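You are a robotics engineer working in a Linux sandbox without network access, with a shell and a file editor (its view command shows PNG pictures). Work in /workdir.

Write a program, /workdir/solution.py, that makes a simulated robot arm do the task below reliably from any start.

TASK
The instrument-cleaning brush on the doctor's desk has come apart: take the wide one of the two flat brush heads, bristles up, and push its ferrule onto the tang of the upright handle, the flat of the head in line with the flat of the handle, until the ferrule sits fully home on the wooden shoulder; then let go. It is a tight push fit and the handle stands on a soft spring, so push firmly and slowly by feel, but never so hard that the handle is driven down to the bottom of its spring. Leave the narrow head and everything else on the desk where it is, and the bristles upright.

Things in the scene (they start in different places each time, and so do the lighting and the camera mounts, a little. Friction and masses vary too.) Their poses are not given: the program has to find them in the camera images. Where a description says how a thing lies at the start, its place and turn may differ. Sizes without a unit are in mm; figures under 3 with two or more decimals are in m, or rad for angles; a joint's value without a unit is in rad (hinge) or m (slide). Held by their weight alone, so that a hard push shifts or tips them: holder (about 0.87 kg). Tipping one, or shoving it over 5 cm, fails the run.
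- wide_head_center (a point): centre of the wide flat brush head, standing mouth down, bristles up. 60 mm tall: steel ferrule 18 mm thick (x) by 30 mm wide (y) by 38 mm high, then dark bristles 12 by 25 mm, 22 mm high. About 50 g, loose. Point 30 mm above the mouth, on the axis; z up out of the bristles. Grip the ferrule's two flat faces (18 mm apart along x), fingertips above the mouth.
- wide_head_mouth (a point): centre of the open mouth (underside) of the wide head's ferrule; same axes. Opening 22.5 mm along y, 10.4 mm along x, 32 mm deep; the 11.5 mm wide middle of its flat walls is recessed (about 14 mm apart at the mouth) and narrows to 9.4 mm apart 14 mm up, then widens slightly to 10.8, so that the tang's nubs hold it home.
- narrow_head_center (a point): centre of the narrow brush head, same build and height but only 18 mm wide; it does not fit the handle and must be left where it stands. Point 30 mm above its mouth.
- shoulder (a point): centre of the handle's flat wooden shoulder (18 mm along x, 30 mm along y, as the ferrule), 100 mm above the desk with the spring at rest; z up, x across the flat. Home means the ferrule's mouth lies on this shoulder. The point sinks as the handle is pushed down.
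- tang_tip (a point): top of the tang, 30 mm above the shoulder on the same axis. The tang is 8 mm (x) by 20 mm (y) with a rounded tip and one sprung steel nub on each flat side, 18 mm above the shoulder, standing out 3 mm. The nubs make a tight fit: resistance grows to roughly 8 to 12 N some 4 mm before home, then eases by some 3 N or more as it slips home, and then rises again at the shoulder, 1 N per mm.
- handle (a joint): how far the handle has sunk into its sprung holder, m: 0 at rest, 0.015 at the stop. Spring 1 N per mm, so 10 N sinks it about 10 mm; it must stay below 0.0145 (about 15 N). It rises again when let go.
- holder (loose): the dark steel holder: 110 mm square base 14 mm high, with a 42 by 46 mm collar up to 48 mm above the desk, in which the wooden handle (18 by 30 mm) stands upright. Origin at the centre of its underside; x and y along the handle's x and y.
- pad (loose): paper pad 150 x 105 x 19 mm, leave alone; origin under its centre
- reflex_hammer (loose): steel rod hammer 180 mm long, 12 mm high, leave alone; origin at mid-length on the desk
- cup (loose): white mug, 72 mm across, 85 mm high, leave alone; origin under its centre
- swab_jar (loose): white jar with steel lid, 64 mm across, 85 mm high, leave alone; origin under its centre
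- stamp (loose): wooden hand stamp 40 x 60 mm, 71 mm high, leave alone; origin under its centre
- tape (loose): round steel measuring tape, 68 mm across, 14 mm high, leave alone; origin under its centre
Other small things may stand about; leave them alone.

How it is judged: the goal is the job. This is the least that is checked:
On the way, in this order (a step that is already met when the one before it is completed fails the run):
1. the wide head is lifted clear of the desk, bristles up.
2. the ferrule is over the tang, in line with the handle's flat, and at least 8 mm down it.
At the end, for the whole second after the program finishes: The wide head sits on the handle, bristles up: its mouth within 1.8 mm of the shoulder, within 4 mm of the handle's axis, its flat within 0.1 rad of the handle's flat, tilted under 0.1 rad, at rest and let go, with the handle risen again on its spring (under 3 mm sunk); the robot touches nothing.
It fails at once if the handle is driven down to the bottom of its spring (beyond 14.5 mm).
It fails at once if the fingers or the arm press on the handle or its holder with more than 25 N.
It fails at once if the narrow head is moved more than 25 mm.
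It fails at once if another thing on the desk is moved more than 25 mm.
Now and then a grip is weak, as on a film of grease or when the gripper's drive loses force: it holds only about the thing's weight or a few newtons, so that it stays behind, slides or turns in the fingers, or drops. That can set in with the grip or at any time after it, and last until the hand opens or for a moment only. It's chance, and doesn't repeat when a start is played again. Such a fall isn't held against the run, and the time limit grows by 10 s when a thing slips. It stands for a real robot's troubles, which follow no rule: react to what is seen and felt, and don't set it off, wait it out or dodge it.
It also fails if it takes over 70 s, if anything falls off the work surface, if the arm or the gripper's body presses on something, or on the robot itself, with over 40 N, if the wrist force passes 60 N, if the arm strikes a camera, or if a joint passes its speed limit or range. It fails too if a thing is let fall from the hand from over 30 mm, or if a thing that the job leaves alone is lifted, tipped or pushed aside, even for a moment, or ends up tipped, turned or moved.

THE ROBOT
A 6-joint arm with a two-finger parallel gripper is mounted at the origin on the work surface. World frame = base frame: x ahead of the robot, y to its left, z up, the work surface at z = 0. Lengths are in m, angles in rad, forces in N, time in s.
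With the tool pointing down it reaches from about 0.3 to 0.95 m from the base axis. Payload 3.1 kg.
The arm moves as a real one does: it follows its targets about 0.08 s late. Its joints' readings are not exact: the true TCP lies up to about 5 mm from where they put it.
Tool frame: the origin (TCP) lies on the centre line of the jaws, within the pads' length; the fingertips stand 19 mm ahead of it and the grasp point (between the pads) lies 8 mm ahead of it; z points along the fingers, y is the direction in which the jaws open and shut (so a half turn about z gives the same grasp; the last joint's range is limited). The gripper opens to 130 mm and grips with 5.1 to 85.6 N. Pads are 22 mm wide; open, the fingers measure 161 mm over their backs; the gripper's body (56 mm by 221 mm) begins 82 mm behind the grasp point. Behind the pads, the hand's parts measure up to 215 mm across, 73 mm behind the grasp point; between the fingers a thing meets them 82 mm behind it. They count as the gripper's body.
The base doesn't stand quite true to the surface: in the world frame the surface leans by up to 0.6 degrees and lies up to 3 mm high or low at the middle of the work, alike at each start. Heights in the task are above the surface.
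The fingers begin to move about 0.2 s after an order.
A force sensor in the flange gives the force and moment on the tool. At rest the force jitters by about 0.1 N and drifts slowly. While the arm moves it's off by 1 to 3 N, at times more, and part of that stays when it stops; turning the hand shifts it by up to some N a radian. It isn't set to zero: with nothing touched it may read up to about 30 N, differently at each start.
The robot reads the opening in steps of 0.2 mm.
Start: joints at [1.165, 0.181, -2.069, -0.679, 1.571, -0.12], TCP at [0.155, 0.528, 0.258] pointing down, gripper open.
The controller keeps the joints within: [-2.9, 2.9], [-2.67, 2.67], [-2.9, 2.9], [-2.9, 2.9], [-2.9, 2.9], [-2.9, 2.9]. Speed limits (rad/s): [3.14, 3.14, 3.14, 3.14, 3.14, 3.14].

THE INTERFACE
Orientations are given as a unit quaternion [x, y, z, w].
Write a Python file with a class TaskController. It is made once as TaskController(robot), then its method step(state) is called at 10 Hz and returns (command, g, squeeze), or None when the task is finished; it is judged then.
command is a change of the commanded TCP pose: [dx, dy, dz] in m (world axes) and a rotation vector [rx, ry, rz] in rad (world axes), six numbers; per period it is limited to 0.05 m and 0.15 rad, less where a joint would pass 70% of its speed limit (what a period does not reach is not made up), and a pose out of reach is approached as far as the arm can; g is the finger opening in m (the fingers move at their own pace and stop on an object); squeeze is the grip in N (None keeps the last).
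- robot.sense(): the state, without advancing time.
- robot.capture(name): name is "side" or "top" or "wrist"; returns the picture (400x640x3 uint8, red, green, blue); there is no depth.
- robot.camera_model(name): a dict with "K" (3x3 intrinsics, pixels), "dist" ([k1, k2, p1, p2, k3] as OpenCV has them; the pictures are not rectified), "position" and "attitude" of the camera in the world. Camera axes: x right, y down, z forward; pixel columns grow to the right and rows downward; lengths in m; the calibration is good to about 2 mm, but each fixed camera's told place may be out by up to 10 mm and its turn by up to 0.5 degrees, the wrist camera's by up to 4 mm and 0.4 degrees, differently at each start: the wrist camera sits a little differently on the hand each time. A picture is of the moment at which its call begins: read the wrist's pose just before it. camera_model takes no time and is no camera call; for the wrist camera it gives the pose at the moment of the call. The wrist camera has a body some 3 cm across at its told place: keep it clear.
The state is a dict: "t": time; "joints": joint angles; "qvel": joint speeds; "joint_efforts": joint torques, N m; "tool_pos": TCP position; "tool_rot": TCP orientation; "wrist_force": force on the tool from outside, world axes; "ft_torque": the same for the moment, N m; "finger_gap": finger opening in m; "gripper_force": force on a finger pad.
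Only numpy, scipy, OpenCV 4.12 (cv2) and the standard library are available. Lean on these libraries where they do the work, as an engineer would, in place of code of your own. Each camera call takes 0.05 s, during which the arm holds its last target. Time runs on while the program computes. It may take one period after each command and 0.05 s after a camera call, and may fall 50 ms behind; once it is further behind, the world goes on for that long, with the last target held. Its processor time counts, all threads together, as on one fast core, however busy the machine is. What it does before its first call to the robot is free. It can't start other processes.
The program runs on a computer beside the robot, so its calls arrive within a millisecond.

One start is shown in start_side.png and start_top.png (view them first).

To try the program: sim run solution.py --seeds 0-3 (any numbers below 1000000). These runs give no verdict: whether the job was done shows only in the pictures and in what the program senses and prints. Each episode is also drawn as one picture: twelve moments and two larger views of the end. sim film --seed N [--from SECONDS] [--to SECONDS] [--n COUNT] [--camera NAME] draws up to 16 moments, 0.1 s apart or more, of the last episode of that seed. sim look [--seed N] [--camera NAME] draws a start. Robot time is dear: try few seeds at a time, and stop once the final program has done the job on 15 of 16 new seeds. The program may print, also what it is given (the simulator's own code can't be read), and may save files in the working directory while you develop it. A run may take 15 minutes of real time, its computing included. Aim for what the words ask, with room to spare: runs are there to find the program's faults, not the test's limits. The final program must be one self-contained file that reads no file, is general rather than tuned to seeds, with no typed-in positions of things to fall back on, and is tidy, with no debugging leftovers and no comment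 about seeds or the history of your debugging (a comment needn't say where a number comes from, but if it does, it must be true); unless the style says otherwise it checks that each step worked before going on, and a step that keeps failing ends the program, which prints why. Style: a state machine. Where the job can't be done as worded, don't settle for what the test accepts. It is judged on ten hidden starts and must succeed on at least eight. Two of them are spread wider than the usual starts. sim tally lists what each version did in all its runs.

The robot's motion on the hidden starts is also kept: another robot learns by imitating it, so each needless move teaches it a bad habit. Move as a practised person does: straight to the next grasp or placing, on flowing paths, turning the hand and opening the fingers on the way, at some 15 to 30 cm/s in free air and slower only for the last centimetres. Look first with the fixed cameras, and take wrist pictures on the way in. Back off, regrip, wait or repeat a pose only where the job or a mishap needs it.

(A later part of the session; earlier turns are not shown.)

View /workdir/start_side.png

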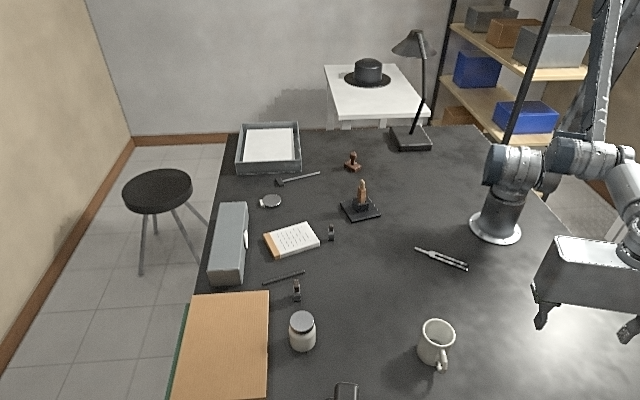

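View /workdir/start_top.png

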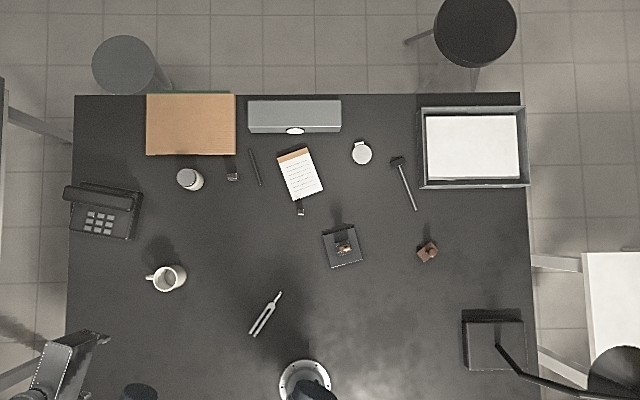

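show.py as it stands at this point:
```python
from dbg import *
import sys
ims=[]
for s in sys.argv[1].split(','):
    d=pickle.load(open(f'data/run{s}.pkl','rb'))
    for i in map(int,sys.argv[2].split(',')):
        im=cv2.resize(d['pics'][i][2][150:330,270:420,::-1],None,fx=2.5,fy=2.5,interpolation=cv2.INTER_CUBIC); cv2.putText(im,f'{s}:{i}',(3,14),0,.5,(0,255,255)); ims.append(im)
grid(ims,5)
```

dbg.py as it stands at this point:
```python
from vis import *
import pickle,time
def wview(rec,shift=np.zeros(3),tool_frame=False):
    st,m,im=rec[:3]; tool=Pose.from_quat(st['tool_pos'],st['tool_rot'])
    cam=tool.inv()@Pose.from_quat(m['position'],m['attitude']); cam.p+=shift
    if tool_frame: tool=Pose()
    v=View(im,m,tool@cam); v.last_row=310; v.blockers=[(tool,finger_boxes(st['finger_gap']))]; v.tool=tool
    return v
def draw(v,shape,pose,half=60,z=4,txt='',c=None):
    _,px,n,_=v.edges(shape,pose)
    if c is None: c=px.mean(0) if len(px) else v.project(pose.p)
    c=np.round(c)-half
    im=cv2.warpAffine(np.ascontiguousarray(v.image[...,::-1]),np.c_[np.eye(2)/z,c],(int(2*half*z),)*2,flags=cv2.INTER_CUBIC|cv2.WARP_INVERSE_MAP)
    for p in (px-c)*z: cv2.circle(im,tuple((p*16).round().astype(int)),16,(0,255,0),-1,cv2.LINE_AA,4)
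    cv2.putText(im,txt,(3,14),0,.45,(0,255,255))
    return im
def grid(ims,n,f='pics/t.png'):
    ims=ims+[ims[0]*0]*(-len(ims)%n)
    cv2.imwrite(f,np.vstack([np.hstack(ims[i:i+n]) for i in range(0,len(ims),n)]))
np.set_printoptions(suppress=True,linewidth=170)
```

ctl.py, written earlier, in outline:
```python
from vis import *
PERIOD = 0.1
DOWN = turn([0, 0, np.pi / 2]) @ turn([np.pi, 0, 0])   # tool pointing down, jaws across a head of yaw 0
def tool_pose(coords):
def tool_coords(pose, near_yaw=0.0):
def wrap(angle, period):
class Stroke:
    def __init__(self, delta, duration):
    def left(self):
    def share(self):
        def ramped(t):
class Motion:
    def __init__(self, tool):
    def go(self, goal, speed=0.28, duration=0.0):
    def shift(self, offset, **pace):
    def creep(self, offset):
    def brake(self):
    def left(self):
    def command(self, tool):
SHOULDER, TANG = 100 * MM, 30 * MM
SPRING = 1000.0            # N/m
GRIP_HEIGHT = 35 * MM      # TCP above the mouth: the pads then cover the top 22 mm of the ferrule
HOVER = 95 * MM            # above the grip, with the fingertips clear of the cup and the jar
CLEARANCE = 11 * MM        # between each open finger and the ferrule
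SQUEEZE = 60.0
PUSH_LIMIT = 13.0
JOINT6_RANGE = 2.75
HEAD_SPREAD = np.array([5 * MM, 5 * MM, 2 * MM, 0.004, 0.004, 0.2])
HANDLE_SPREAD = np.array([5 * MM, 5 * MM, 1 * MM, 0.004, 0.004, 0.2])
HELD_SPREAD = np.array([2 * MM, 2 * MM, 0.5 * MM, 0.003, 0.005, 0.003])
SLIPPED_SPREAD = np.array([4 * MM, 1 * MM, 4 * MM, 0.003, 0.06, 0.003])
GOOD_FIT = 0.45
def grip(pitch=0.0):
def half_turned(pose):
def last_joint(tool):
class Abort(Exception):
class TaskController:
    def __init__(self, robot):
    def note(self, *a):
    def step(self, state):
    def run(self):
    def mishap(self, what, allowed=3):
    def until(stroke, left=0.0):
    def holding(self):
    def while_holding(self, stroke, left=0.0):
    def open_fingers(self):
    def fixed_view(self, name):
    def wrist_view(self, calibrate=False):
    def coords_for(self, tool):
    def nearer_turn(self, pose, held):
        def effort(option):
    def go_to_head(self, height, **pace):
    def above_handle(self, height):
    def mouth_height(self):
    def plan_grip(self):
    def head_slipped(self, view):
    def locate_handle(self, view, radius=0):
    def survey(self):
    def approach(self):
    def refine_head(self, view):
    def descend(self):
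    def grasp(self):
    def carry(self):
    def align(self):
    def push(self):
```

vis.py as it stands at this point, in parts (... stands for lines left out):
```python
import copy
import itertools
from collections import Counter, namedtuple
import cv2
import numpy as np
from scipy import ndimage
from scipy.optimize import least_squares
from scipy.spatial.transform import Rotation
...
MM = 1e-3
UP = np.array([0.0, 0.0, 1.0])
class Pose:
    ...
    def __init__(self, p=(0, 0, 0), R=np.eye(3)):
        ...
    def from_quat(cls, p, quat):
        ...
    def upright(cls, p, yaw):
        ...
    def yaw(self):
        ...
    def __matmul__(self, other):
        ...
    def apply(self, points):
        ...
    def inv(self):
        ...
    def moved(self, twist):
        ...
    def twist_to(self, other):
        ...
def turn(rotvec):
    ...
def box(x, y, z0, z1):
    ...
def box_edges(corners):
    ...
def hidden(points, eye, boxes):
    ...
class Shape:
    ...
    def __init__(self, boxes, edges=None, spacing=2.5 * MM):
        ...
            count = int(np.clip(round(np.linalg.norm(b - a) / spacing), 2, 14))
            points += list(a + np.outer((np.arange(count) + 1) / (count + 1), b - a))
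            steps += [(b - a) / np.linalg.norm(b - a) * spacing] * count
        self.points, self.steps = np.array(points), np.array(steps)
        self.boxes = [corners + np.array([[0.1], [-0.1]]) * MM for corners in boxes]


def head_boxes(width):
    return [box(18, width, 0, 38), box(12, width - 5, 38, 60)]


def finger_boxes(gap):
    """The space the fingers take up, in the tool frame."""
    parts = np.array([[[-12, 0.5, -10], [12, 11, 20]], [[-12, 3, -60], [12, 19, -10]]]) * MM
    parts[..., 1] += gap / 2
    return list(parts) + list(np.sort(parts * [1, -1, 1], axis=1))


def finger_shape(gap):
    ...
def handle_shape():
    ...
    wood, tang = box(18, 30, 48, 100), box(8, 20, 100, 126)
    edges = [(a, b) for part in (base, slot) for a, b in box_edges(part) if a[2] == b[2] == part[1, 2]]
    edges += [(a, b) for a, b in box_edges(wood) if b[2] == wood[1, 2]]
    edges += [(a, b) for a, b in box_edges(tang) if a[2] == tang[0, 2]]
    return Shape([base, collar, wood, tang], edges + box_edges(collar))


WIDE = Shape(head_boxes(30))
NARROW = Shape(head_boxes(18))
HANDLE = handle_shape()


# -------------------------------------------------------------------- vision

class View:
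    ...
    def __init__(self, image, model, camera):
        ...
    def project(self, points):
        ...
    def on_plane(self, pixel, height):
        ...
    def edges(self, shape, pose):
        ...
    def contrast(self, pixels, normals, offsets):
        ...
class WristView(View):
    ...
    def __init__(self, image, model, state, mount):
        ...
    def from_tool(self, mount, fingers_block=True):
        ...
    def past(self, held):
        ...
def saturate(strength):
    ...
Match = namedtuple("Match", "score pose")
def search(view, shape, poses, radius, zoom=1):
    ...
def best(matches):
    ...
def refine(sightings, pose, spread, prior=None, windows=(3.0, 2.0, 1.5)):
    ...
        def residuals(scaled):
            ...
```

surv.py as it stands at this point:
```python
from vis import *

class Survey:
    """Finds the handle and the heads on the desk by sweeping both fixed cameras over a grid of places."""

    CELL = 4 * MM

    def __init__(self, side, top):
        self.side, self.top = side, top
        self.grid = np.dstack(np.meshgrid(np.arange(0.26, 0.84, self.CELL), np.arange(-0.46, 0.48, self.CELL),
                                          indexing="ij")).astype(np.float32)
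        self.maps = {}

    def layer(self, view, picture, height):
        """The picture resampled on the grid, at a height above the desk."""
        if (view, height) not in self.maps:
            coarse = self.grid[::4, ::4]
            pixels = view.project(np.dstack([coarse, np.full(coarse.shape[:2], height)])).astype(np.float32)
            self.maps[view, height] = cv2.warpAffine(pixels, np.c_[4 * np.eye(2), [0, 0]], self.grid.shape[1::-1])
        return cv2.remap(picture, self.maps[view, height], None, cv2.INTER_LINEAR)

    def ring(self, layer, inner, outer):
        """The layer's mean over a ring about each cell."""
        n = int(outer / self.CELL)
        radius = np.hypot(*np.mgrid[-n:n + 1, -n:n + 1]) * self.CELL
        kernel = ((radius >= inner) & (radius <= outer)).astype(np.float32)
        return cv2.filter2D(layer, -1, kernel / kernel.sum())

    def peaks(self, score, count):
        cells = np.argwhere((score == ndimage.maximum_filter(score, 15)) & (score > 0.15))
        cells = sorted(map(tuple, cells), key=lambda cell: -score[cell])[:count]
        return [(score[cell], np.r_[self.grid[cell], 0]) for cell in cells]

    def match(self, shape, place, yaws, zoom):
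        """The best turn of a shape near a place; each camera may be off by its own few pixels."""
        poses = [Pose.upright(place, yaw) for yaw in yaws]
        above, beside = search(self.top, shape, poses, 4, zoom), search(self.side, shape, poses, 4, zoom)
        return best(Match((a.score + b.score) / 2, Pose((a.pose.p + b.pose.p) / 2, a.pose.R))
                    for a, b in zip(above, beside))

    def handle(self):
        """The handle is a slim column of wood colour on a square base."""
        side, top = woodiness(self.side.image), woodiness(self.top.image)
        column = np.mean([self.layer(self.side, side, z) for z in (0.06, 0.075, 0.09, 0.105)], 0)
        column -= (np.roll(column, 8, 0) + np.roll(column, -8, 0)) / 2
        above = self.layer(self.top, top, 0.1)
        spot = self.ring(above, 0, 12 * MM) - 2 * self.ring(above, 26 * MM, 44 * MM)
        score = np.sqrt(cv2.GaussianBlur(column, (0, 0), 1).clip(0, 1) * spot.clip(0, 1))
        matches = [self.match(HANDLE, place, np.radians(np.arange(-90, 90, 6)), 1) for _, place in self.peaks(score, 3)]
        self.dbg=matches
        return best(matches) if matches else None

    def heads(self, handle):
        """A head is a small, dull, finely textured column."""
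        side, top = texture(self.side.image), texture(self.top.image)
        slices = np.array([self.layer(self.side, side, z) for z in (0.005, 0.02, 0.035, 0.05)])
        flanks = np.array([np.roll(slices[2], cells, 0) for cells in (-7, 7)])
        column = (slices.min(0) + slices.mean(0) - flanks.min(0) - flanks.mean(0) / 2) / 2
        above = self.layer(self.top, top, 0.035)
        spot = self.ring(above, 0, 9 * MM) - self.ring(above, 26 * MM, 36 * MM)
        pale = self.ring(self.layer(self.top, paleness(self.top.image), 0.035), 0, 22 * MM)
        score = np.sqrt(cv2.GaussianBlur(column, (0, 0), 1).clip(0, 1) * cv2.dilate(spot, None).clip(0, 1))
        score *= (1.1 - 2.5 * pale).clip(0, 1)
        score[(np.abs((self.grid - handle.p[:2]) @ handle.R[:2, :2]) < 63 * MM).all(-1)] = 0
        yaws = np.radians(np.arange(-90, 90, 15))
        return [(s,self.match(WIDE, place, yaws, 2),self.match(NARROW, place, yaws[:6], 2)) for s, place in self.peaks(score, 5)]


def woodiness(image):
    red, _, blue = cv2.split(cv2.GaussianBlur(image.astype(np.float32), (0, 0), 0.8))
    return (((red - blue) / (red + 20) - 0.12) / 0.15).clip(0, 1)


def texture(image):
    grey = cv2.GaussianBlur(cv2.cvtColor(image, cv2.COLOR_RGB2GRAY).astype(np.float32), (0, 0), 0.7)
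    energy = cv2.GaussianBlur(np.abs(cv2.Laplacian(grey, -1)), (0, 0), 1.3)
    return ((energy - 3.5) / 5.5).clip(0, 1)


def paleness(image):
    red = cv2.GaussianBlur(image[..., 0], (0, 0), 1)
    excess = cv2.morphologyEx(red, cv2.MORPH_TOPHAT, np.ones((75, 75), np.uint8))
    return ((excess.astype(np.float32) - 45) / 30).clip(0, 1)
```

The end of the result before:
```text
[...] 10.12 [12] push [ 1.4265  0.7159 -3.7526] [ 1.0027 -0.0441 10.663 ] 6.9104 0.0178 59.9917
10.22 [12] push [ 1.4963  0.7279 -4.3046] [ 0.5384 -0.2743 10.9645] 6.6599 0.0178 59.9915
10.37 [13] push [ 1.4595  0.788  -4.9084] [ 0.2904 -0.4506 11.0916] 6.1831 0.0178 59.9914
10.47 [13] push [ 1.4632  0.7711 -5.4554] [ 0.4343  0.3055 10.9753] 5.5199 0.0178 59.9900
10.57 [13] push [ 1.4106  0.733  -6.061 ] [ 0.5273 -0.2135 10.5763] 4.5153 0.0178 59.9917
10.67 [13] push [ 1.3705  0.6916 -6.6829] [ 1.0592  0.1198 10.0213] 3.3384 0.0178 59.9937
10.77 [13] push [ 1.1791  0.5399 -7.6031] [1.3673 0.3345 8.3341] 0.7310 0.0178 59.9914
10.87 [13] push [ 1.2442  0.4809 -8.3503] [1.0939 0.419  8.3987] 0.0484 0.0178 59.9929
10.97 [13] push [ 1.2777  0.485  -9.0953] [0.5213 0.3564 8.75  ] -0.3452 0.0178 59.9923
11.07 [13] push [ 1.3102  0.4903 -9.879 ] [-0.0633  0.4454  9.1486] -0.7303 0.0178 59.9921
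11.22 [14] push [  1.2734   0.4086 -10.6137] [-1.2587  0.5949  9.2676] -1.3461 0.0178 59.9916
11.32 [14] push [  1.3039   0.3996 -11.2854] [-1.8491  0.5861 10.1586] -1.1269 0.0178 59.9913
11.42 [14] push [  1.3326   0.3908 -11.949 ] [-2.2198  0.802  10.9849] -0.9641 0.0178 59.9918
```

```bash
cd /workdir; python3 show.py 0,1,2,3 6,7,9,10,11; python3 - <<'E'
from dbg import *
for s in (0,3):
  d=pickle.load(open(f'data/run{s}.pkl','rb')); f0=d['trace'][0][0]['wrist_force']
  print(s)
  for st,o,c in d['trace'][(0 if s==3 else 50):]: print('%.2f'%st['t'],(st['tool_pos']*1e3).round(1),(st['wrist_force']-f0).round(1),st['qvel'].round(3),'%.3f'%c)
E
```

View /workdir/pics/t.png

```text
0
5.57 [569.9  90.8 195.7] [ 1.6 -1.3  0. ] [-0.485 -0.114 -0.191 -0.079 -0.002 -0.808] 0.000
5.67 [567.2  63.  195.7] [ 3.  -0.2  0.4] [-0.492 -0.093 -0.155 -0.065 -0.001 -0.818] 0.000
5.77 [564.4  35.1 195.7] [ 2.2 -0.9 -0.4] [-0.498 -0.073 -0.119 -0.049 -0.002 -0.825] 0.000
5.87 [561.7   7.3 195.8] [ 1.9 -1.  -0.2] [-0.499 -0.05  -0.083 -0.036 -0.    -0.814] 0.000
5.97 [558.9 -20.5 195.8] [ 2.4 -0.3  0.7] [-0.491 -0.028 -0.044 -0.018 -0.024 -0.777] 0.000
6.07 [556.1 -47.6 195.8] [ 1.2 -1.9 -0. ] [-0.405 -0.005 -0.013 -0.007  0.055 -0.646] 0.000
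6.17 [554.  -66.8 195.8] [ 0.9 -0.5  0.1] [-0.281 -0.003 -0.002  0.001 -0.014 -0.478] 0.022
6.32 [552.6 -78.6 195.9] [ 0.8 -0.1 -0.3] [-0.07  -0.    -0.    -0.012  0.013 -0.192] 0.000
6.42 [552.6 -83.2 196.4] [ 0.2  0.1 -0.4] [-0.085  0.01  -0.007 -0.059 -0.099 -0.059] 0.000
6.52 [552.2 -87.6 194.4] [ 0.8 -0.7 -0.3] [-0.016  0.071 -0.047 -0.098  0.021  0.034] 0.000
6.62 [551.7 -88.  189.5] [ 1.   0.4 -0. ] [-0.009  0.106 -0.066 -0.152 -0.001  0.092] 0.053
6.77 [551.4 -88.7 183.5] [ 1.3 -0.8  0.2] [-0.01   0.089 -0.05  -0.152  0.003  0.084] 0.000
6.87 [550.9 -89.1 178.5] [ 0.9  0.3 -0.4] [-0.015  0.084 -0.049 -0.124 -0.     0.068] 0.000
6.97 [550.6 -89.9 175.2] [ 0.7 -0.6 -0.7] [-0.02   0.042 -0.026 -0.073 -0.     0.032] 0.000
7.07 [550.7 -90.8 173.6] [ 1.1 -0.4 -0.2] [-0.011  0.035 -0.018 -0.06  -0.     0.005] 0.000
7.17 [550.7 -91.2 172.1] [1.3 0.1 0.3] [-0.001  0.03  -0.018 -0.048  0.    -0.001] 0.000
7.27 [550.7 -91.5 170.6] [ 1.   0.1 -0.5] [-0.004  0.03  -0.018 -0.047 -0.005  0.002] 0.001
7.37 [550.6 -91.7 169.1] [ 1.3 -0.1 -0.4] [ 0.     0.032 -0.016 -0.047 -0.003  0.   ] 0.001
7.47 [550.6 -91.7 167.6] [ 1.6 -0.7 -0.4] [-0.003  0.036 -0.02  -0.056 -0.003 -0.   ] 0.000
7.57 [550.6 -91.8 165.8] [ 1.6 -0.1 -0.2] [ 0.002  0.038 -0.021 -0.058 -0.002 -0.006] 0.000
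7.67 [550.6 -91.8 164. ] [ 1.5  0.1 -0.9] [ 0.001  0.037 -0.02  -0.057  0.001 -0.004] 0.043
7.82 [550.7 -91.8 162.2] [ 1.7  0.  -0.1] [-0.     0.03  -0.013 -0.052 -0.    -0.003] 0.001
7.92 [550.7 -91.8 160.5] [ 1.6  0.5 -0. ] [-0.002  0.038 -0.018 -0.057 -0.007 -0.003] 0.000
8.02 [550.6 -91.9 158.7] [ 1.5 -0.7  0.2] [-0.001  0.039 -0.02  -0.057 -0.009  0.001] 0.000
8.12 [550.5 -92.1 156.8] [ 1.4 -0.2 -0. ] [ 0.     0.039 -0.02  -0.06  -0.005  0.   ] 0.000
8.22 [550.6 -92.  155.2] [ 1.2 -0.7  0.9] [-0.002  0.039 -0.016 -0.066  0.013 -0.001] 0.000
8.32 [550.9 -92.2 153.6] [ 2.1 -0.6  1.3] [-0.01   0.04  -0.016 -0.063  0.009  0.001] 0.000
8.42 [550.9 -92.6 151.9] [ 2.5 -0.8  1.2] [-0.013  0.038 -0.019 -0.054  0.005 -0.002] 0.001
8.52 [550.7 -93.3 150. ] [ 2.6 -2.   1.1] [ 0.008  0.038 -0.018 -0.057 -0.004  0.001] 0.041
8.67 [550.9 -92.7 148.3] [ 2.9 -3.3  1.8] [ 0.012  0.032 -0.012 -0.049  0.     0.   ] 0.000
8.77 [551.1 -92.1 146.7] [ 4.2 -3.5  2.6] [ 0.012  0.041 -0.012 -0.056 -0.005 -0.002] 0.000
8.87 [551.3 -91.7 145.1] [ 4.  -3.8  3.5] [ 0.005  0.037 -0.013 -0.047  0.004 -0.004] 0.000
8.97 [551.4 -91.5 143.4] [ 4.  -4.3  5.1] [ 0.001  0.036 -0.012 -0.045  0.005 -0.002] 0.001
9.07 [551.5 -91.4 141.9] [ 4.4 -4.2  5.5] [ 0.     0.034 -0.01  -0.042 -0.    -0.003] 0.000
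9.17 [551.6 -91.4 140.5] [ 4.5 -3.2  6.6] [ 0.001  0.032 -0.009 -0.04  -0.    -0.002] 0.000
9.27 [551.7 -91.4 139.3] [ 4.3 -2.9  7.8] [ 0.     0.028 -0.008 -0.038  0.002 -0.002] 0.000
9.37 [551.8 -91.4 138.1] [ 4.2 -2.8  7.4] [ 0.     0.024 -0.006 -0.029 -0.002 -0.001] 0.050
9.52 [551.9 -91.4 137. ] [ 2.7 -3.   8.1] [ 0.     0.023 -0.006 -0.025  0.002 -0.   ] 0.001
9.62 [552.  -91.5 136.1] [ 2.5 -2.8  9.1] [-0.003  0.024 -0.007 -0.027  0.001 -0.002] 0.000
9.72 [552.  -91.6 135.2] [ 2.2 -2.   9.2] [-0.003  0.02  -0.006 -0.024  0.007 -0.003] 0.000
9.82 [552.1 -91.7 134.3] [ 2.7 -1.   9.5] [-0.004  0.018 -0.004 -0.025  0.005 -0.002] 0.000
9.92 [552.1 -91.7 133.6] [ 2.  -0.6 10.7] [-0.004  0.015 -0.007 -0.022  0.008 -0.001] 0.000
10.02 [552.2 -91.8 132.9] [ 1.1 -0.8 10.7] [-0.002  0.014 -0.004 -0.021  0.007  0.001] 0.000
10.12 [552.1 -91.8 132.2] [ 2.3 -0.4 10.4] [-0.005  0.013 -0.004 -0.017  0.007 -0.   ] 0.000
10.22 [552.2 -91.9 131.6] [ 1.3 -0.5 10.9] [-0.003  0.014 -0.004 -0.02   0.006  0.002] 0.046
10.37 [552.2 -91.9 131. ] [ 1.1 -0.5 10.9] [-0.001  0.011 -0.004 -0.015  0.002  0.   ] 0.000
10.47 [552.2 -91.9 130.4] [ 2.   0.3 10.7] [-0.     0.014 -0.004 -0.017 -0.003  0.001] 0.000
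10.57 [552.1 -91.9 129.8] [ 1.5 -0.6 10.2] [ 0.003  0.015 -0.005 -0.018 -0.012 -0.002] 0.001
10.67 [552.1 -91.9 129.2] [ 2.4 -0.4  9.6] [ 0.003  0.017 -0.007 -0.015 -0.009 -0.001] 0.000
10.77 [551.9 -91.9 128.3] [ 2.7 -0.4  7.4] [-0.003  0.019 -0.006 -0.019 -0.003 -0.002] 0.000
10.87 [551.9 -91.9 127.5] [ 2.3 -0.1  8.2] [ 0.009  0.018 -0.006 -0.027 -0.013  0.001] 0.000
10.97 [552.  -91.9 126.8] [1.6 0.2 8.7] [-0.007  0.019 -0.008 -0.026  0.018  0.002] 0.000
11.07 [552.  -91.9 126. ] [1.2 0.6 9.1] [-0.002  0.018 -0.007 -0.026  0.003 -0.001] 0.042
11.22 [552.  -92.  125.3] [0.1 1.5 9.1] [-0.002  0.014 -0.006 -0.023  0.001  0.001] 0.000
11.32 [552.  -92.  124.6] [-0.2  1.7 10.3] [-0.003  0.017 -0.005 -0.025  0.003  0.001] 0.000
11.42 [552.  -92.  123.9] [-0.3  2.1 11.1] [-0.002  0.015 -0.006 -0.023 -0.    -0.   ] 0.045
11.57 [552.  -92.  123.5] [-0.1  3.  11.4] [-0.001 -0.001  0.001  0.001  0.    -0.   ] 0.001
11.67 [552.  -92.1 123.5] [ 0.2  3.2 11. ] [-0.003 -0.011  0.002  0.014  0.002  0.   ] 0.000
11.77 [551.8 -92.1 125.1] [5.7 2.4 8.2] [-0.001 -0.067  0.023  0.092  0.003 -0.004] 0.000
11.87 [551.7 -92.1 128.1] [6.9 2.3 5. ] [-0.002 -0.075  0.033  0.114  0.001  0.001] 0.000
11.97 [551.6 -92.1 130.8] [8.2 2.2 2.9] [-0.003 -0.048  0.021  0.076 -0.003 -0.001] 0.000
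12.07 [551.3 -92.2 132. ] [7.8 1.7 2.3] [-0.001 -0.017  0.005  0.032  0.001 -0.   ] 0.000
12.17 [551.2 -92.2 132.4] [7.1 2.3 2.1] [-0.002 -0.008  0.003  0.011 -0.001  0.   ] 0.000
12.27 [551.1 -92.3 132.6] [6.3 2.3 2. ] [-0.001 -0.005 -0.     0.007 -0.005  0.001] 0.000
12.37 [549.4 -95.2 132. ] [ 1.7 -0.3  0.3] [-0.029 -0.01   0.006 -0.005 -0.04  -0.   ] 0.009
12.52 [549.6 -97.7 134.2] [ 1.4  0.2 -1.2] [-0.022 -0.061  0.039  0.054  0.002  0.001] 0.000
12.62 [550.1 -98.6 140.9] [ 0.6 -0.2 -1.4] [-0.03  -0.267  0.122  0.347 -0.024 -0.001] 0.000
12.72 [550.4 -99.6 157.5] [ 0.6 -0.6 -2.4] [ 0.003 -0.468  0.228  0.666  0.032 -0.001] 0.000
12.82 [551.7 -99.  180.7] [ 1.2 -0.9 -0.1] [ 0.003 -0.442  0.258  0.676  0.024 -0.021] 0.000
12.92 [552.5 -98.6 199.1] [ 1.6 -1.2  1.4] [ 0.03  -0.222  0.15   0.381 -0.035 -0.015] 0.000
13.02 [552.4 -97.4 205.7] [ 2.1 -0.4  0.9] [-0.005 -0.035  0.034  0.113  0.017 -0.011] 0.014
3
0.00 [155.8 526.9 254.8] [0. 0. 0.] [-0.001  0.001  0.001  0.002 -0.    -0.001] 0.217
0.42 [155.9 526.9 254.8] [-0.4  0.3 -0.1] [-0.001 -0.001  0.003 -0.     0.    -0.027] 0.000
0.52 [156.1 527.2 255.4] [-0.6 -0.4 -0.6] [-0.019 -0.021 -0.007 -0.066  0.024 -0.163] 0.001
0.62 [159.7 524.7 255.2] [-0.4 -0.1  0.7] [-0.166 -0.027 -0.131 -0.094 -0.001 -0.404] 0.000
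0.72 [169.3 517.1 251.8] [-0.7  1.  -0.6] [-0.288 -0.031 -0.209 -0.17   0.002 -0.715] 0.000
0.82 [184.  505.5 246.5] [-0.3  1.  -0.7] [-0.404 -0.024 -0.269 -0.245  0.    -1.039] 0.000
0.92 [202.8 490.7 239.7] [-0.8  1.6 -0.8] [-0.488 -0.004 -0.292 -0.288 -0.005 -1.243] 0.000
1.02 [223.7 474.1 232.6] [-0.7  1.1 -1. ] [-0.519  0.001 -0.273 -0.304 -0.001 -1.322] 0.000
1.12 [245.2 457.4 226.2] [ 0.7  0.7 -1.4] [-0.526  0.048 -0.239 -0.3   -0.001 -1.349] 0.000
1.22 [266.5 440.6 218.7] [-1.   0.1 -0.9] [-0.531  0.09  -0.201 -0.297 -0.002 -1.355] 0.000
1.32 [287.9 423.7 211.2] [-1.1  0.3 -0. ] [-0.534  0.124 -0.165 -0.291 -0.001 -1.358] 0.000
1.42 [309.2 406.8 203.5] [-0.2  0.4 -0.1] [-0.533  0.157 -0.125 -0.281  0.001 -1.334] 0.000
1.52 [330.4 390.  195.9] [-1.4 -0.4 -1.3] [-0.529  0.184 -0.086 -0.267  0.005 -1.334] 0.000
1.62 [351.6 373.2 188.3] [-1.1  0.4  0.4] [-0.522  0.21  -0.044 -0.255  0.005 -1.324] 0.000
1.72 [372.9 356.4 180.7] [-0.1  0.1  1. ] [-0.51   0.236 -0.003 -0.235  0.004 -1.317] 0.000
1.82 [393.3 339.  172.4] [-0.8  0.3 -0.4] [-0.5    0.256 -0.002 -0.206 -0.001 -1.306] 0.000
1.92 [413.3 321.4 163.7] [-0.9 -0.6 -1.5] [-0.485  0.273  0.079 -0.191 -0.002 -1.292] 0.000
2.02 [434.4 304.7 156.2] [-1.4  1.2  0.4] [-0.467  0.287  0.126 -0.16   0.003 -1.272] 0.009
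2.17 [455.1 289.1 148.6] [-3.5  1.6  0.1] [-0.375  0.232  0.136 -0.102  0.029 -1.084] 0.007
2.32 [473.4 274.6 142. ] [-4.3  5.7  0.1] [-0.253  0.201  0.139 -0.062 -0.172 -0.844] 0.047
2.47 [487.8 262.7 136.9] [-2.9  0.7  0.1] [-0.166  0.13   0.099 -0.029  0.474 -0.605] 0.001
2.57 [497.6 254.4 133.6] [ 1.  -6.8 -0.6] [-0.104  0.126  0.104 -0.026 -0.233 -0.476] 0.000
2.67 [502.7 253.8 130.2] [-1.   0.2 -1.3] [ 0.009  0.155  0.045 -0.106  0.011 -0.352] 0.000
2.77 [505.2 255.6 123.4] [-1.8 -0.8 -0. ] [ 0.02   0.264  0.001 -0.28   0.004 -0.198] 0.014
2.92 [507.7 258.7 111.5] [-0.8  0.6  1.5] [ 0.032  0.338 -0.083 -0.435  0.001 -0.043] 0.001
3.02 [506.4 260.3  94. ] [-1.7 -0.3 -0.4] [ 0.004  0.468 -0.11  -0.547  0.118 -0.04 ] 0.022
3.17 [507.  259.6  74.2] [ 0.4 -1.7  2.3] [-0.002  0.391 -0.051 -0.484  0.015 -0.025] 0.000
3.27 [506.1 259.4  57.2] [-1.6 -0.2 -1.1] [-0.001  0.38  -0.047 -0.414 -0.001 -0.002] 0.000
3.37 [505.8 259.   44.8] [-1.9 -0.4 -1.8] [-0.007  0.231 -0.027 -0.27  -0.007  0.001] 0.000
3.47 [505.9 258.1  38.6] [-1.6 -0.2 -1.2] [-0.005  0.086 -0.017 -0.119 -0.048  0.011] 0.016
3.62 [505.7 258.5  37. ] [-1.4  0.1 -0.6] [ 0.007  0.007 -0.008 -0.026  0.     0.002] 0.000
3.72 [505.4 258.7  36.7] [-1.9 -0.2 -0.2] [ 0.004  0.008 -0.006 -0.014 -0.004  0.001] 0.001
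3.82 [505.2 258.7  36.2] [-1.3 -0.1 -0. ] [ 0.001  0.008 -0.004 -0.011 -0.002 -0.001] 0.000
3.92 [505.2 258.8  36.1] [-3.9 -0.8  4. ] [ 0.003  0.003 -0.004 -0.012 -0.002  0.001] 0.001
4.02 [505.2 258.8  36.1] [-4.2 -1.   6. ] [ 0.003  0.006  0.    -0.007 -0.004 -0.   ] 0.000
4.12 [505.3 258.8  36.1] [-4.4 -1.2  6.1] [ 0.001  0.003 -0.001 -0.    -0.005  0.001] 0.000
4.22 [504.8 258.7  36.4] [-1.5 -0.1 -1.7] [-0.004 -0.071 -0.006  0.13   0.004  0.   ] 0.000
4.32 [503.6 257.8  41.7] [-0.7 -1.2 -2.4] [-0.003 -0.274 -0.001  0.28   0.038 -0.01 ] 0.000
4.42 [502.9 258.   55. ] [-1.7  0.4 -2.2] [ 0.002 -0.453  0.053  0.472 -0.003 -0.003] 0.041
4.57 [502.2 258.6  76.1] [-2.7  0.1 -4.5] [-0.003 -0.516  0.069  0.625 -0.075 -0.001] 0.000
4.67 [502.6 257.3 101.3] [-0.7  0.2 -1.4] [-0.035 -0.685  0.135  0.796  0.034  0.035] 0.000
4.77 [501.2 253.3 129. ] [-2.1  1.1 -1.3] [-0.177 -0.698  0.112  0.852  0.031  0.081] 0.000
4.87 [499.2 241.  154.1] [-1.2  2.  -0.8] [-0.307 -0.64   0.042  0.778  0.089  0.131] 0.000
4.97 [496.5 222.3 173.9] [-1.6  1.  -1.2] [-0.447 -0.534 -0.006  0.607  0.141  0.159] 0.000
5.07 [493.4 198.2 187. ] [ 0.6 -0.   0.7] [-0.55  -0.406 -0.16   0.413  0.173  0.16 ] 0.000
5.17 [488.3 169.7 191.8] [-0.2  0.1 -0.7] [-0.604 -0.283 -0.222  0.232  0.196  0.137] 0.000
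5.27 [482.7 142.1 192.2] [-0.   0.  -1.5] [-0.63  -0.215 -0.232  0.145  0.204  0.104] 0.000
5.37 [477.1 114.5 191.2] [ 0.1  0.4 -0.2] [-0.66  -0.184 -0.206  0.135  0.2    0.073] 0.000
5.47 [471.7  87.  190.2] [-1.2  0.8 -1.5] [-0.683 -0.161 -0.172  0.142  0.202  0.044] 0.000
5.57 [466.3  59.5 189.3] [ 0.   0.5 -0.6] [-0.704 -0.136 -0.137  0.152  0.202  0.019] 0.000
5.67 [460.9  32.  188.5] [-0.9  0.3  0.1] [-0.724 -0.106 -0.1    0.166  0.2    0.002] 0.000
5.77 [455.5   4.5 187.6] [-0.8  0.4 -0.2] [-0.734 -0.074 -0.061  0.173  0.197  0.003] 0.000
5.87 [450.1 -23.  186.7] [-0.3  1.4 -0.8] [-0.738 -0.038 -0.02   0.18   0.197 -0.024] 0.000
5.97 [444.6 -50.2 185.7] [-0.2  1.2  0.1] [-0.724 -0.006 -0.003  0.176  0.189 -0.028] 0.000
6.07 [438.1 -75.3 184.2] [-0.6 -0.7 -0.9] [-0.581 -0.007  0.002  0.162  0.213 -0.025] 0.000
6.17 [433.7 -94.3 183.9] [-0.5 -0.2 -0.2] [-0.423  0.015  0.044  0.109  0.139 -0.015] 0.025
6.32 [ 431.5 -106.5  183.7] [-0.7  0.7 -0.9] [-0.119  0.028  0.032  0.051  0.062 -0.008] 0.000
6.42 [ 430.5 -114.   182.8] [-2.2 -5.2 -0.9] [-0.111  0.059  0.015  0.002  0.005 -0.003] 0.000
6.52 [ 430.8 -115.9  180.4] [-1.7 -0.9 -0.8] [-0.014  0.094  0.003 -0.124  0.008 -0.002] 0.000
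6.62 [ 432.8 -116.7  177.2] [0.2 0.2 0.6] [-0.     0.128 -0.07  -0.191  0.007  0.016] 0.043
6.77 [ 433.  -116.3  171.3] [0.2 0.2 0.3] [ 0.016  0.112 -0.061 -0.176  0.003  0.012] 0.000
6.87 [ 433.  -115.5  166.5] [-1.4 -0.5  1.5] [ 0.009  0.096 -0.046 -0.149 -0.003  0.011] 0.000
6.97 [ 433.4 -115.2  163.5] [-2.6 -2.   3.9] [ 0.011  0.049 -0.022 -0.076 -0.002 -0.031] 0.000
7.07 [ 433.7 -115.   161.9] [-3.1 -3.4  5.9] [ 0.007  0.041 -0.024 -0.071 -0.003 -0.024] 0.000
7.17 [ 433.8 -114.9  160.3] [-3.4 -3.6  6.7] [ 0.001  0.036 -0.021 -0.056 -0.001 -0.004] 0.000
7.27 [ 433.9 -114.9  158.9] [-3.8 -3.5  8.2] [-0.001  0.035 -0.02  -0.057 -0.001 -0.006] 0.001
7.37 [ 433.9 -114.9  157.4] [-4.4 -3.4  9.6] [-0.     0.037 -0.02  -0.058  0.001 -0.002] 0.001
7.47 [ 433.9 -114.9  155.9] [-5.  -3.3 10.9] [-0.003  0.044 -0.023 -0.067  0.002 -0.002] 0.000
7.57 [ 434.  -114.9  154.2] [-5.  -3.7 12.3] [ 0.001  0.039 -0.024 -0.064 -0.002 -0.002] 0.042
7.72 [ 434.  -114.9  153.1] [-5.4 -3.9 13.1] [-0.001 -0.002 -0.001 -0.001 -0.     0.   ] 0.000
7.82 [ 434.  -114.9  153.1] [-4.8 -3.6 13.5] [ 0.002 -0.001  0.002 -0.002  0.001 -0.001] 0.000
7.92 [ 433.9 -114.9  153.1] [-4.1 -4.4 13. ] [-0.002 -0.005  0.001  0.02   0.002 -0.003] 0.001
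8.02 [ 433.6 -114.7  153.6] [-1.3 -5.8 12.3] [ 0.    -0.025  0.014  0.038 -0.    -0.001] 0.000
8.12 [ 433.6 -114.7  154.5] [-0.7 -6.6 11.3] [ 0.001 -0.018  0.012  0.037 -0.    -0.   ] 0.000
8.22 [ 433.5 -114.7  155.1] [-0.6 -6.2 10.5] [ 0.    -0.008  0.007  0.017  0.002 -0.001] 0.000
8.32 [ 433.5 -114.7  155.3] [-0.5 -6.6 10.4] [-0.    -0.004  0.002  0.006  0.     0.001] 0.000
8.42 [ 433.5 -114.6  155.4] [-0.2 -6.6 10.1] [ 0.001 -0.002  0.005  0.006 -0.002  0.001] 0.000
8.52 [ 432.5 -111.7  154.3] [ 1.3 -0.4  0.7] [ 0.045  0.003 -0.004  0.004  0.01  -0.007] 0.008
8.67 [ 431.4 -111.   154.4] [-0.4 -0.1 -0.3] [-0.012 -0.054  0.002  0.076 -0.001 -0.003] 0.000
8.77 [ 430.5 -111.4  160.1] [-1.   0.4 -2.1] [-0.028 -0.281  0.177  0.411  0.002  0.001] 0.000
8.87 [ 431.2 -112.1  176.7] [-1.4 -0.3 -2.4] [ 0.004 -0.483  0.329  0.768  0.001  0.003] 0.000
8.97 [ 432.2 -112.5  199.6] [ 1.  -0.5 -0.8] [ 0.008 -0.445  0.354  0.764 -0.002  0.002] 0.000
9.07 [ 433.2 -112.1  217.6] [0.5 0.2 1.3] [ 0.04  -0.217  0.196  0.415 -0.002  0.007] 0.001
9.17 [ 432.9 -112.2  224.3] [-0.3 -0.3  0.8] [-0.003 -0.035  0.048  0.111 -0.002  0.012] 0.008
```

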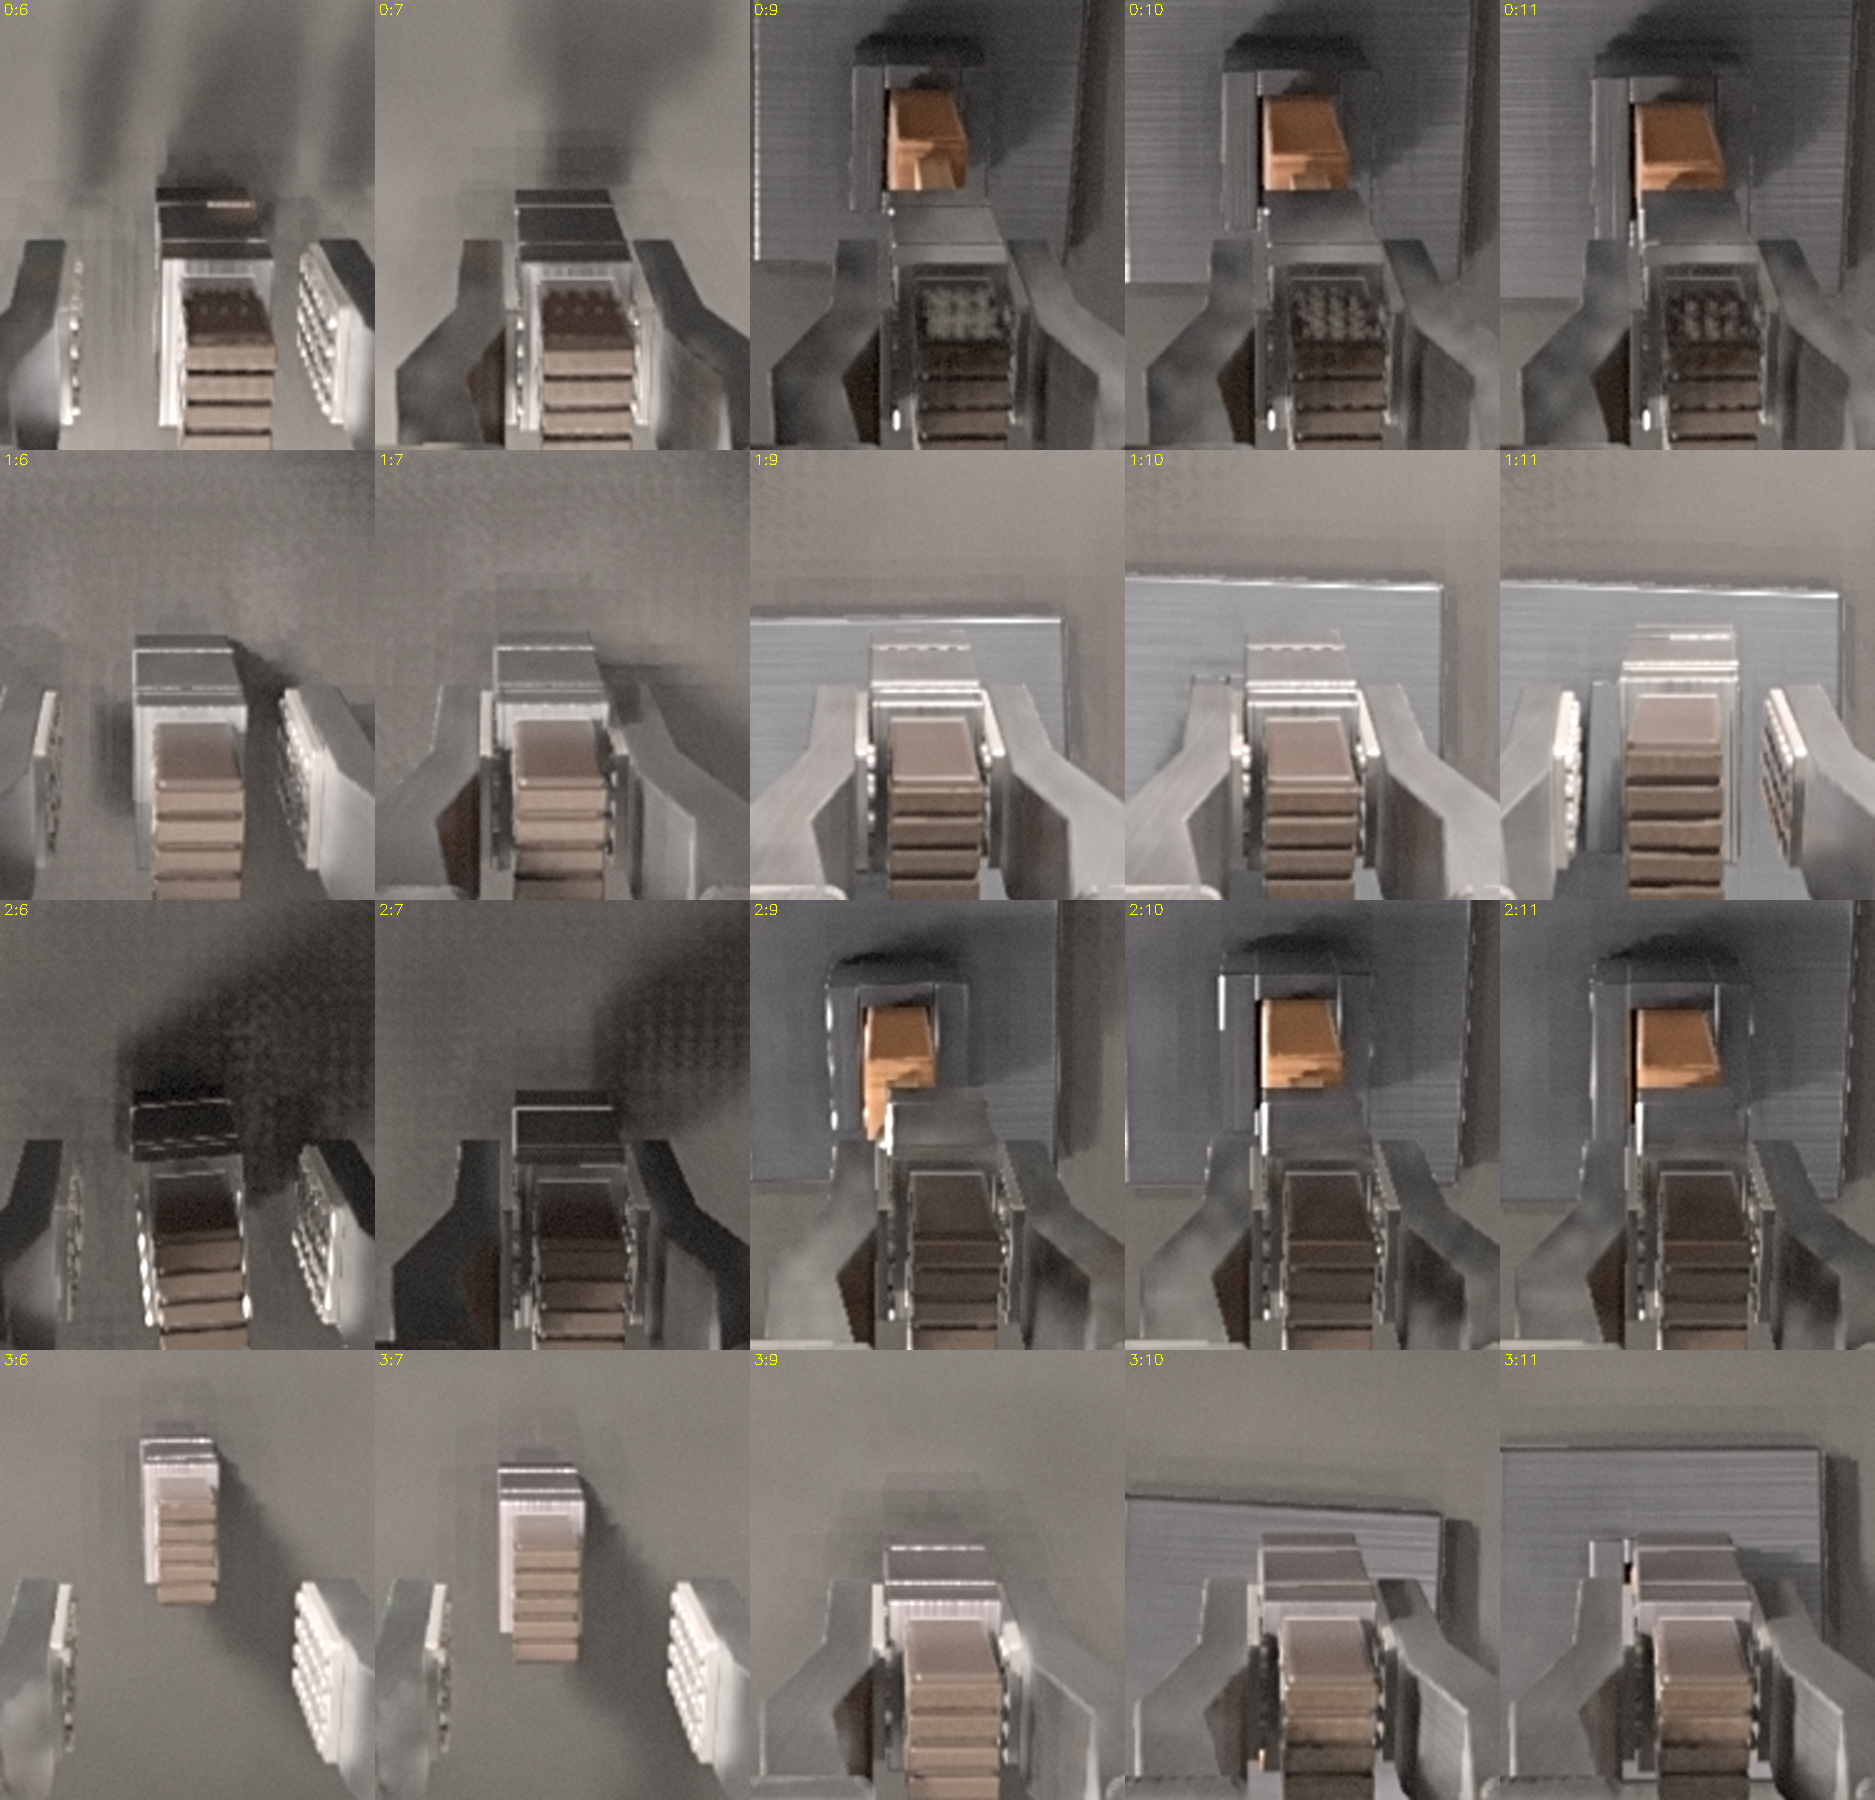

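```bash
cd /workdir; python3 - <<'E'
s=open('vis.py').read()
a=s.index('def head_boxes'); b=s.index('def finger_boxes')
s=s[:a]+'''def head_shape(width, detailed=True):
    """A brush head; in detail, with both sides of the grooves between its five tufts."""
    boxes = [box(18, width, 0, 38), box(12, width - 5, 38, 60)]
    edges = [edge for corners in boxes for edge in box_edges(corners)]
    if detailed:
        grooves = np.add.outer(np.array([-1.5, -0.5, 0.5, 1.5]) * (width - 5) / 5, [-0.4, 0.4]).ravel()
        edges += [np.array([[-6, y, 60], [6, y, 60]]) * MM for y in grooves]
    return Shape(boxes, edges, 2 * MM if detailed else 2.5 * MM)


'''+s[b:]
s=s.replace("WIDE = Shape(head_boxes(30))\nNARROW = Shape(head_boxes(18))","WIDE, NARROW = head_shape(30), head_shape(18)\nFAR_WIDE, FAR_NARROW = head_shape(30, detailed=False), head_shape(18, detailed=False)")
open('vis.py','w').write(s)
s=open('surv.py').read().replace("match(WIDE","match(FAR_WIDE").replace("match(NARROW","match(FAR_NARROW"); open('surv.py','w').write(s)
E
cat > t9.py <<'E'
from dbg import *
from ctl import *
import re,sys
def arr(t): return np.array(t.split(),float)
def scoreat(v,pose):
    pts,px,n,_=v.edges(WIDE,pose)
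    s=v.contrast(px,n,np.arange(-1.5,1.6,.5))
    return saturate(s[:,2:5].max(1)).mean(),len(pts)
for s in (0,1,2,3,5,6):
    d=pickle.load(open(f'data/run{s}.pkl','rb')); txt='\n'.join(d['lines'])
    mount=arr(re.findall(r'mount \[(.*?)\]',txt)[-1])*1e-3; h=arr(re.findall(r'held0 \[(.*?)\]',txt)[0]); h=h*1e-3 if h[2]>1 else h
    for i,(st,m,im,n) in enumerate(d['pics']):
        if n!='wrist' or abs(st['finger_gap']-.018)>.001: continue
        v=WristView(im,m,st,mount).from_tool(mount); held=Pose(h,DOWN.T)
        f=refine([(v,WIDE)],held,HELD_SPREAD)
        res=[]
        for dz in range(-18,22,3):
            if dz==0: continue
            g=refine([(v,WIDE)],held@Pose([0,0,dz*1e-3]),np.array([1e-3,.2e-3,1.5e-3,.002,.005,.002]),windows=(2,1.5))
            if abs(g.pose.p[2]-f.pose.p[2])>1.5e-3: res.append((round(g.score,2),dz))
        print(s,i,round(f.score,2),(f.pose.p*1e3-h*1e3).round(1),[(float(a),b) for a,b in sorted(res)[::-1][:4]])
E
OMP_NUM_THREADS=1 python3 t9.py
```

```text
0 7 0.6 [-0.1 -0.3 -0. ] [(0.58, 12), (0.58, 9), (0.55, 3), (0.54, -6)]
0 8 0.62 [-0.3  0.3 -0. ] [(0.64, 12), (0.54, 6), (0.51, 3), (0.48, 15)]
0 9 0.6 [-0.3  0.3 -0. ] [(0.61, 12), (0.54, 6), (0.5, 3), (0.49, 9)]
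0 10 0.61 [-0.3  0.3 -0.1] [(0.51, -6), (0.5, 3), (0.49, 12), (0.47, 15)]
0 11 0.62 [-0.3  0.3 -0.1] [(0.55, 3), (0.52, 15), (0.51, 6), (0.51, -6)]
0 12 0.61 [-0.3  0.3 -0.1] [(0.56, 3), (0.54, 12), (0.5, 15), (0.5, -6)]
0 13 0.61 [-0.3  0.3 -0.1] [(0.54, 12), (0.53, 6), (0.53, 3), (0.51, 15)]
0 14 0.64 [-0.3  0.3 -0. ] [(0.55, 3), (0.54, 12), (0.51, 6), (0.49, 15)]
0 15 0.61 [-0.3  0.3 -0. ] [(0.53, 12), (0.51, 9), (0.51, 3), (0.48, 6)]
1 7 0.64 [-0.1 -0.1 -0. ] [(0.57, 12), (0.53, 9), (0.51, -6), (0.5, 6)]
1 8 0.7 [-0.7 -0.  -0. ] [(0.62, 3), (0.6, 9), (0.59, 6), (0.58, 12)]
1 9 0.71 [-0.6 -0.  -0.1] [(0.64, 3), (0.62, -6), (0.59, 9), (0.59, -3)]
1 10 0.69 [-0.6 -0.  -0.1] [(0.62, 3), (0.58, 9), (0.57, 12), (0.57, -6)]
2 7 0.63 [ 0.1  0.1 -0. ] [(0.59, 12), (0.57, 9), (0.54, 3), (0.5, -6)]
2 8 0.57 [ 0.2  0.1 -0. ] [(0.59, -3), (0.54, 9), (0.54, -9), (0.51, 3)]
2 9 0.56 [0.  0.2 0. ] [(0.58, -3), (0.53, -9), (0.51, 3), (0.5, 9)]
2 10 0.51 [0.1 0.  0. ] [(0.55, -3), (0.51, 3), (0.51, -9), (0.5, 15)]
2 11 0.57 [ 0.3  0.2 -0. ] [(0.53, -3), (0.49, 9), (0.49, 3), (0.48, -9)]
2 12 0.58 [ 0.5  0.3 -0. ] [(0.52, -3), (0.49, 3), (0.48, 9), (0.47, -9)]
2 13 0.56 [ 0.1  0.2 -0. ] [(0.52, 3), (0.52, -3), (0.51, -9), (0.48, 9)]
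2 14 0.55 [ 0.4  0.3 -0. ] [(0.52, -9), (0.48, 3), (0.48, -3), (0.47, 9)]
3 9 0.55 [ 0.1 -0.   0. ] [(0.55, 12), (0.55, 3), (0.53, 9), (0.51, -6)]
3 10 0.61 [-0.2  0.   0. ] [(0.58, 3), (0.54, 9), (0.54, -6), (0.48, 12)]
3 11 0.6 [-0.1 -0.   0. ] [(0.57, 3), (0.54, 9), (0.52, -6), (0.5, 12)]
3 12 0.64 [-0.1  0.1  0. ] [(0.6, 3), (0.55, 9), (0.5, -6), (0.48, 12)]
5 8 0.59 [-0.1  0.1 -0. ] [(0.58, 3), (0.53, 9), (0.52, 12), (0.46, 21)]
5 9 0.59 [-0.1  0.1 -0. ] [(0.6, 3), (0.53, 9), (0.52, 12), (0.47, 21)]
5 10 0.59 [-0.4  0.1 -0. ] [(0.51, 3), (0.48, 9), (0.47, -6), (0.45, 12)]
5 11 0.57 [-0.3 -0.1 -0. ] [(0.49, 3), (0.46, 9), (0.46, -6), (0.45, 12)]
5 12 0.58 [-0.3 -0.1 -0. ] [(0.5, 3), (0.48, -6), (0.47, 9), (0.44, 12)]
5 13 0.6 [-0.4 -0.3 -0. ] [(0.5, -6), (0.48, 9), (0.48, 3), (0.42, 12)]
5 14 0.59 [-0.4 -0.2 -0. ] [(0.49, 3), (0.48, -6), (0.46, 12), (0.45, 9)]
5 15 0.6 [-0.4 -0.2 -0. ] [(0.49, 3), (0.48, -6), (0.47, 9), (0.45, 12)]
5 16 0.59 [-0.4 -0.3 -0.1] [(0.5, -6), (0.49, 3), (0.47, 9), (0.44, 12)]
5 17 0.57 [-0.3 -0.2 -0. ] [(0.49, 3), (0.47, 12), (0.47, 9), (0.46, -6)]
5 18 0.59 [-0.3 -0.3 -0. ] [(0.49, 3), (0.46, 9), (0.46, -6), (0.45, 12)]
6 8 0.6 [ 0.  -0.1 -0. ] [(0.58, 12), (0.54, -6), (0.52, 3), (0.49, 6)]
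6 9 0.58 [-0.  -0.1  0. ] [(0.55, 12), (0.51, -6), (0.49, 3), (0.47, 6)]
6 10 0.62 [ 0.  -0.1 -0. ] [(0.58, 12), (0.5, -6), (0.49, 3), (0.47, 21)]
6 11 0.59 [ 0.  -0.1 -0. ] [(0.51, 12), (0.5, 3), (0.5, -6), (0.47, 9)]
6 12 0.58 [-0.  -0.1 -0. ] [(0.52, 12), (0.5, 3), (0.47, 9), (0.47, -18)]
6 13 0.57 [ 0. -0. -0.] [(0.54, 12), (0.48, 3), (0.47, -18), (0.46, 21)]
6 14 0.56 [ 0.  -0.1  0. ] [(0.54, 12), (0.48, 9), (0.48, -18), (0.47, 21)]
6 15 0.57 [ 0.1 -0.2 -0. ] [(0.54, 12), (0.48, 21), (0.48, 9), (0.48, 3)]
6 16 0.58 [ 0.1 -0.2 -0. ] [(0.54, 12), (0.5, -6), (0.48, 3), (0.48, -9)]
6 17 0.58 [ 0.  -0.1 -0. ] [(0.55, 12), (0.52, 3), (0.5, -6), (0.46, 21)]
6 18 0.57 [ 0.  -0.1  0. ] [(0.55, 12), (0.52, 3), (0.5, -6), (0.47, 9)]
```

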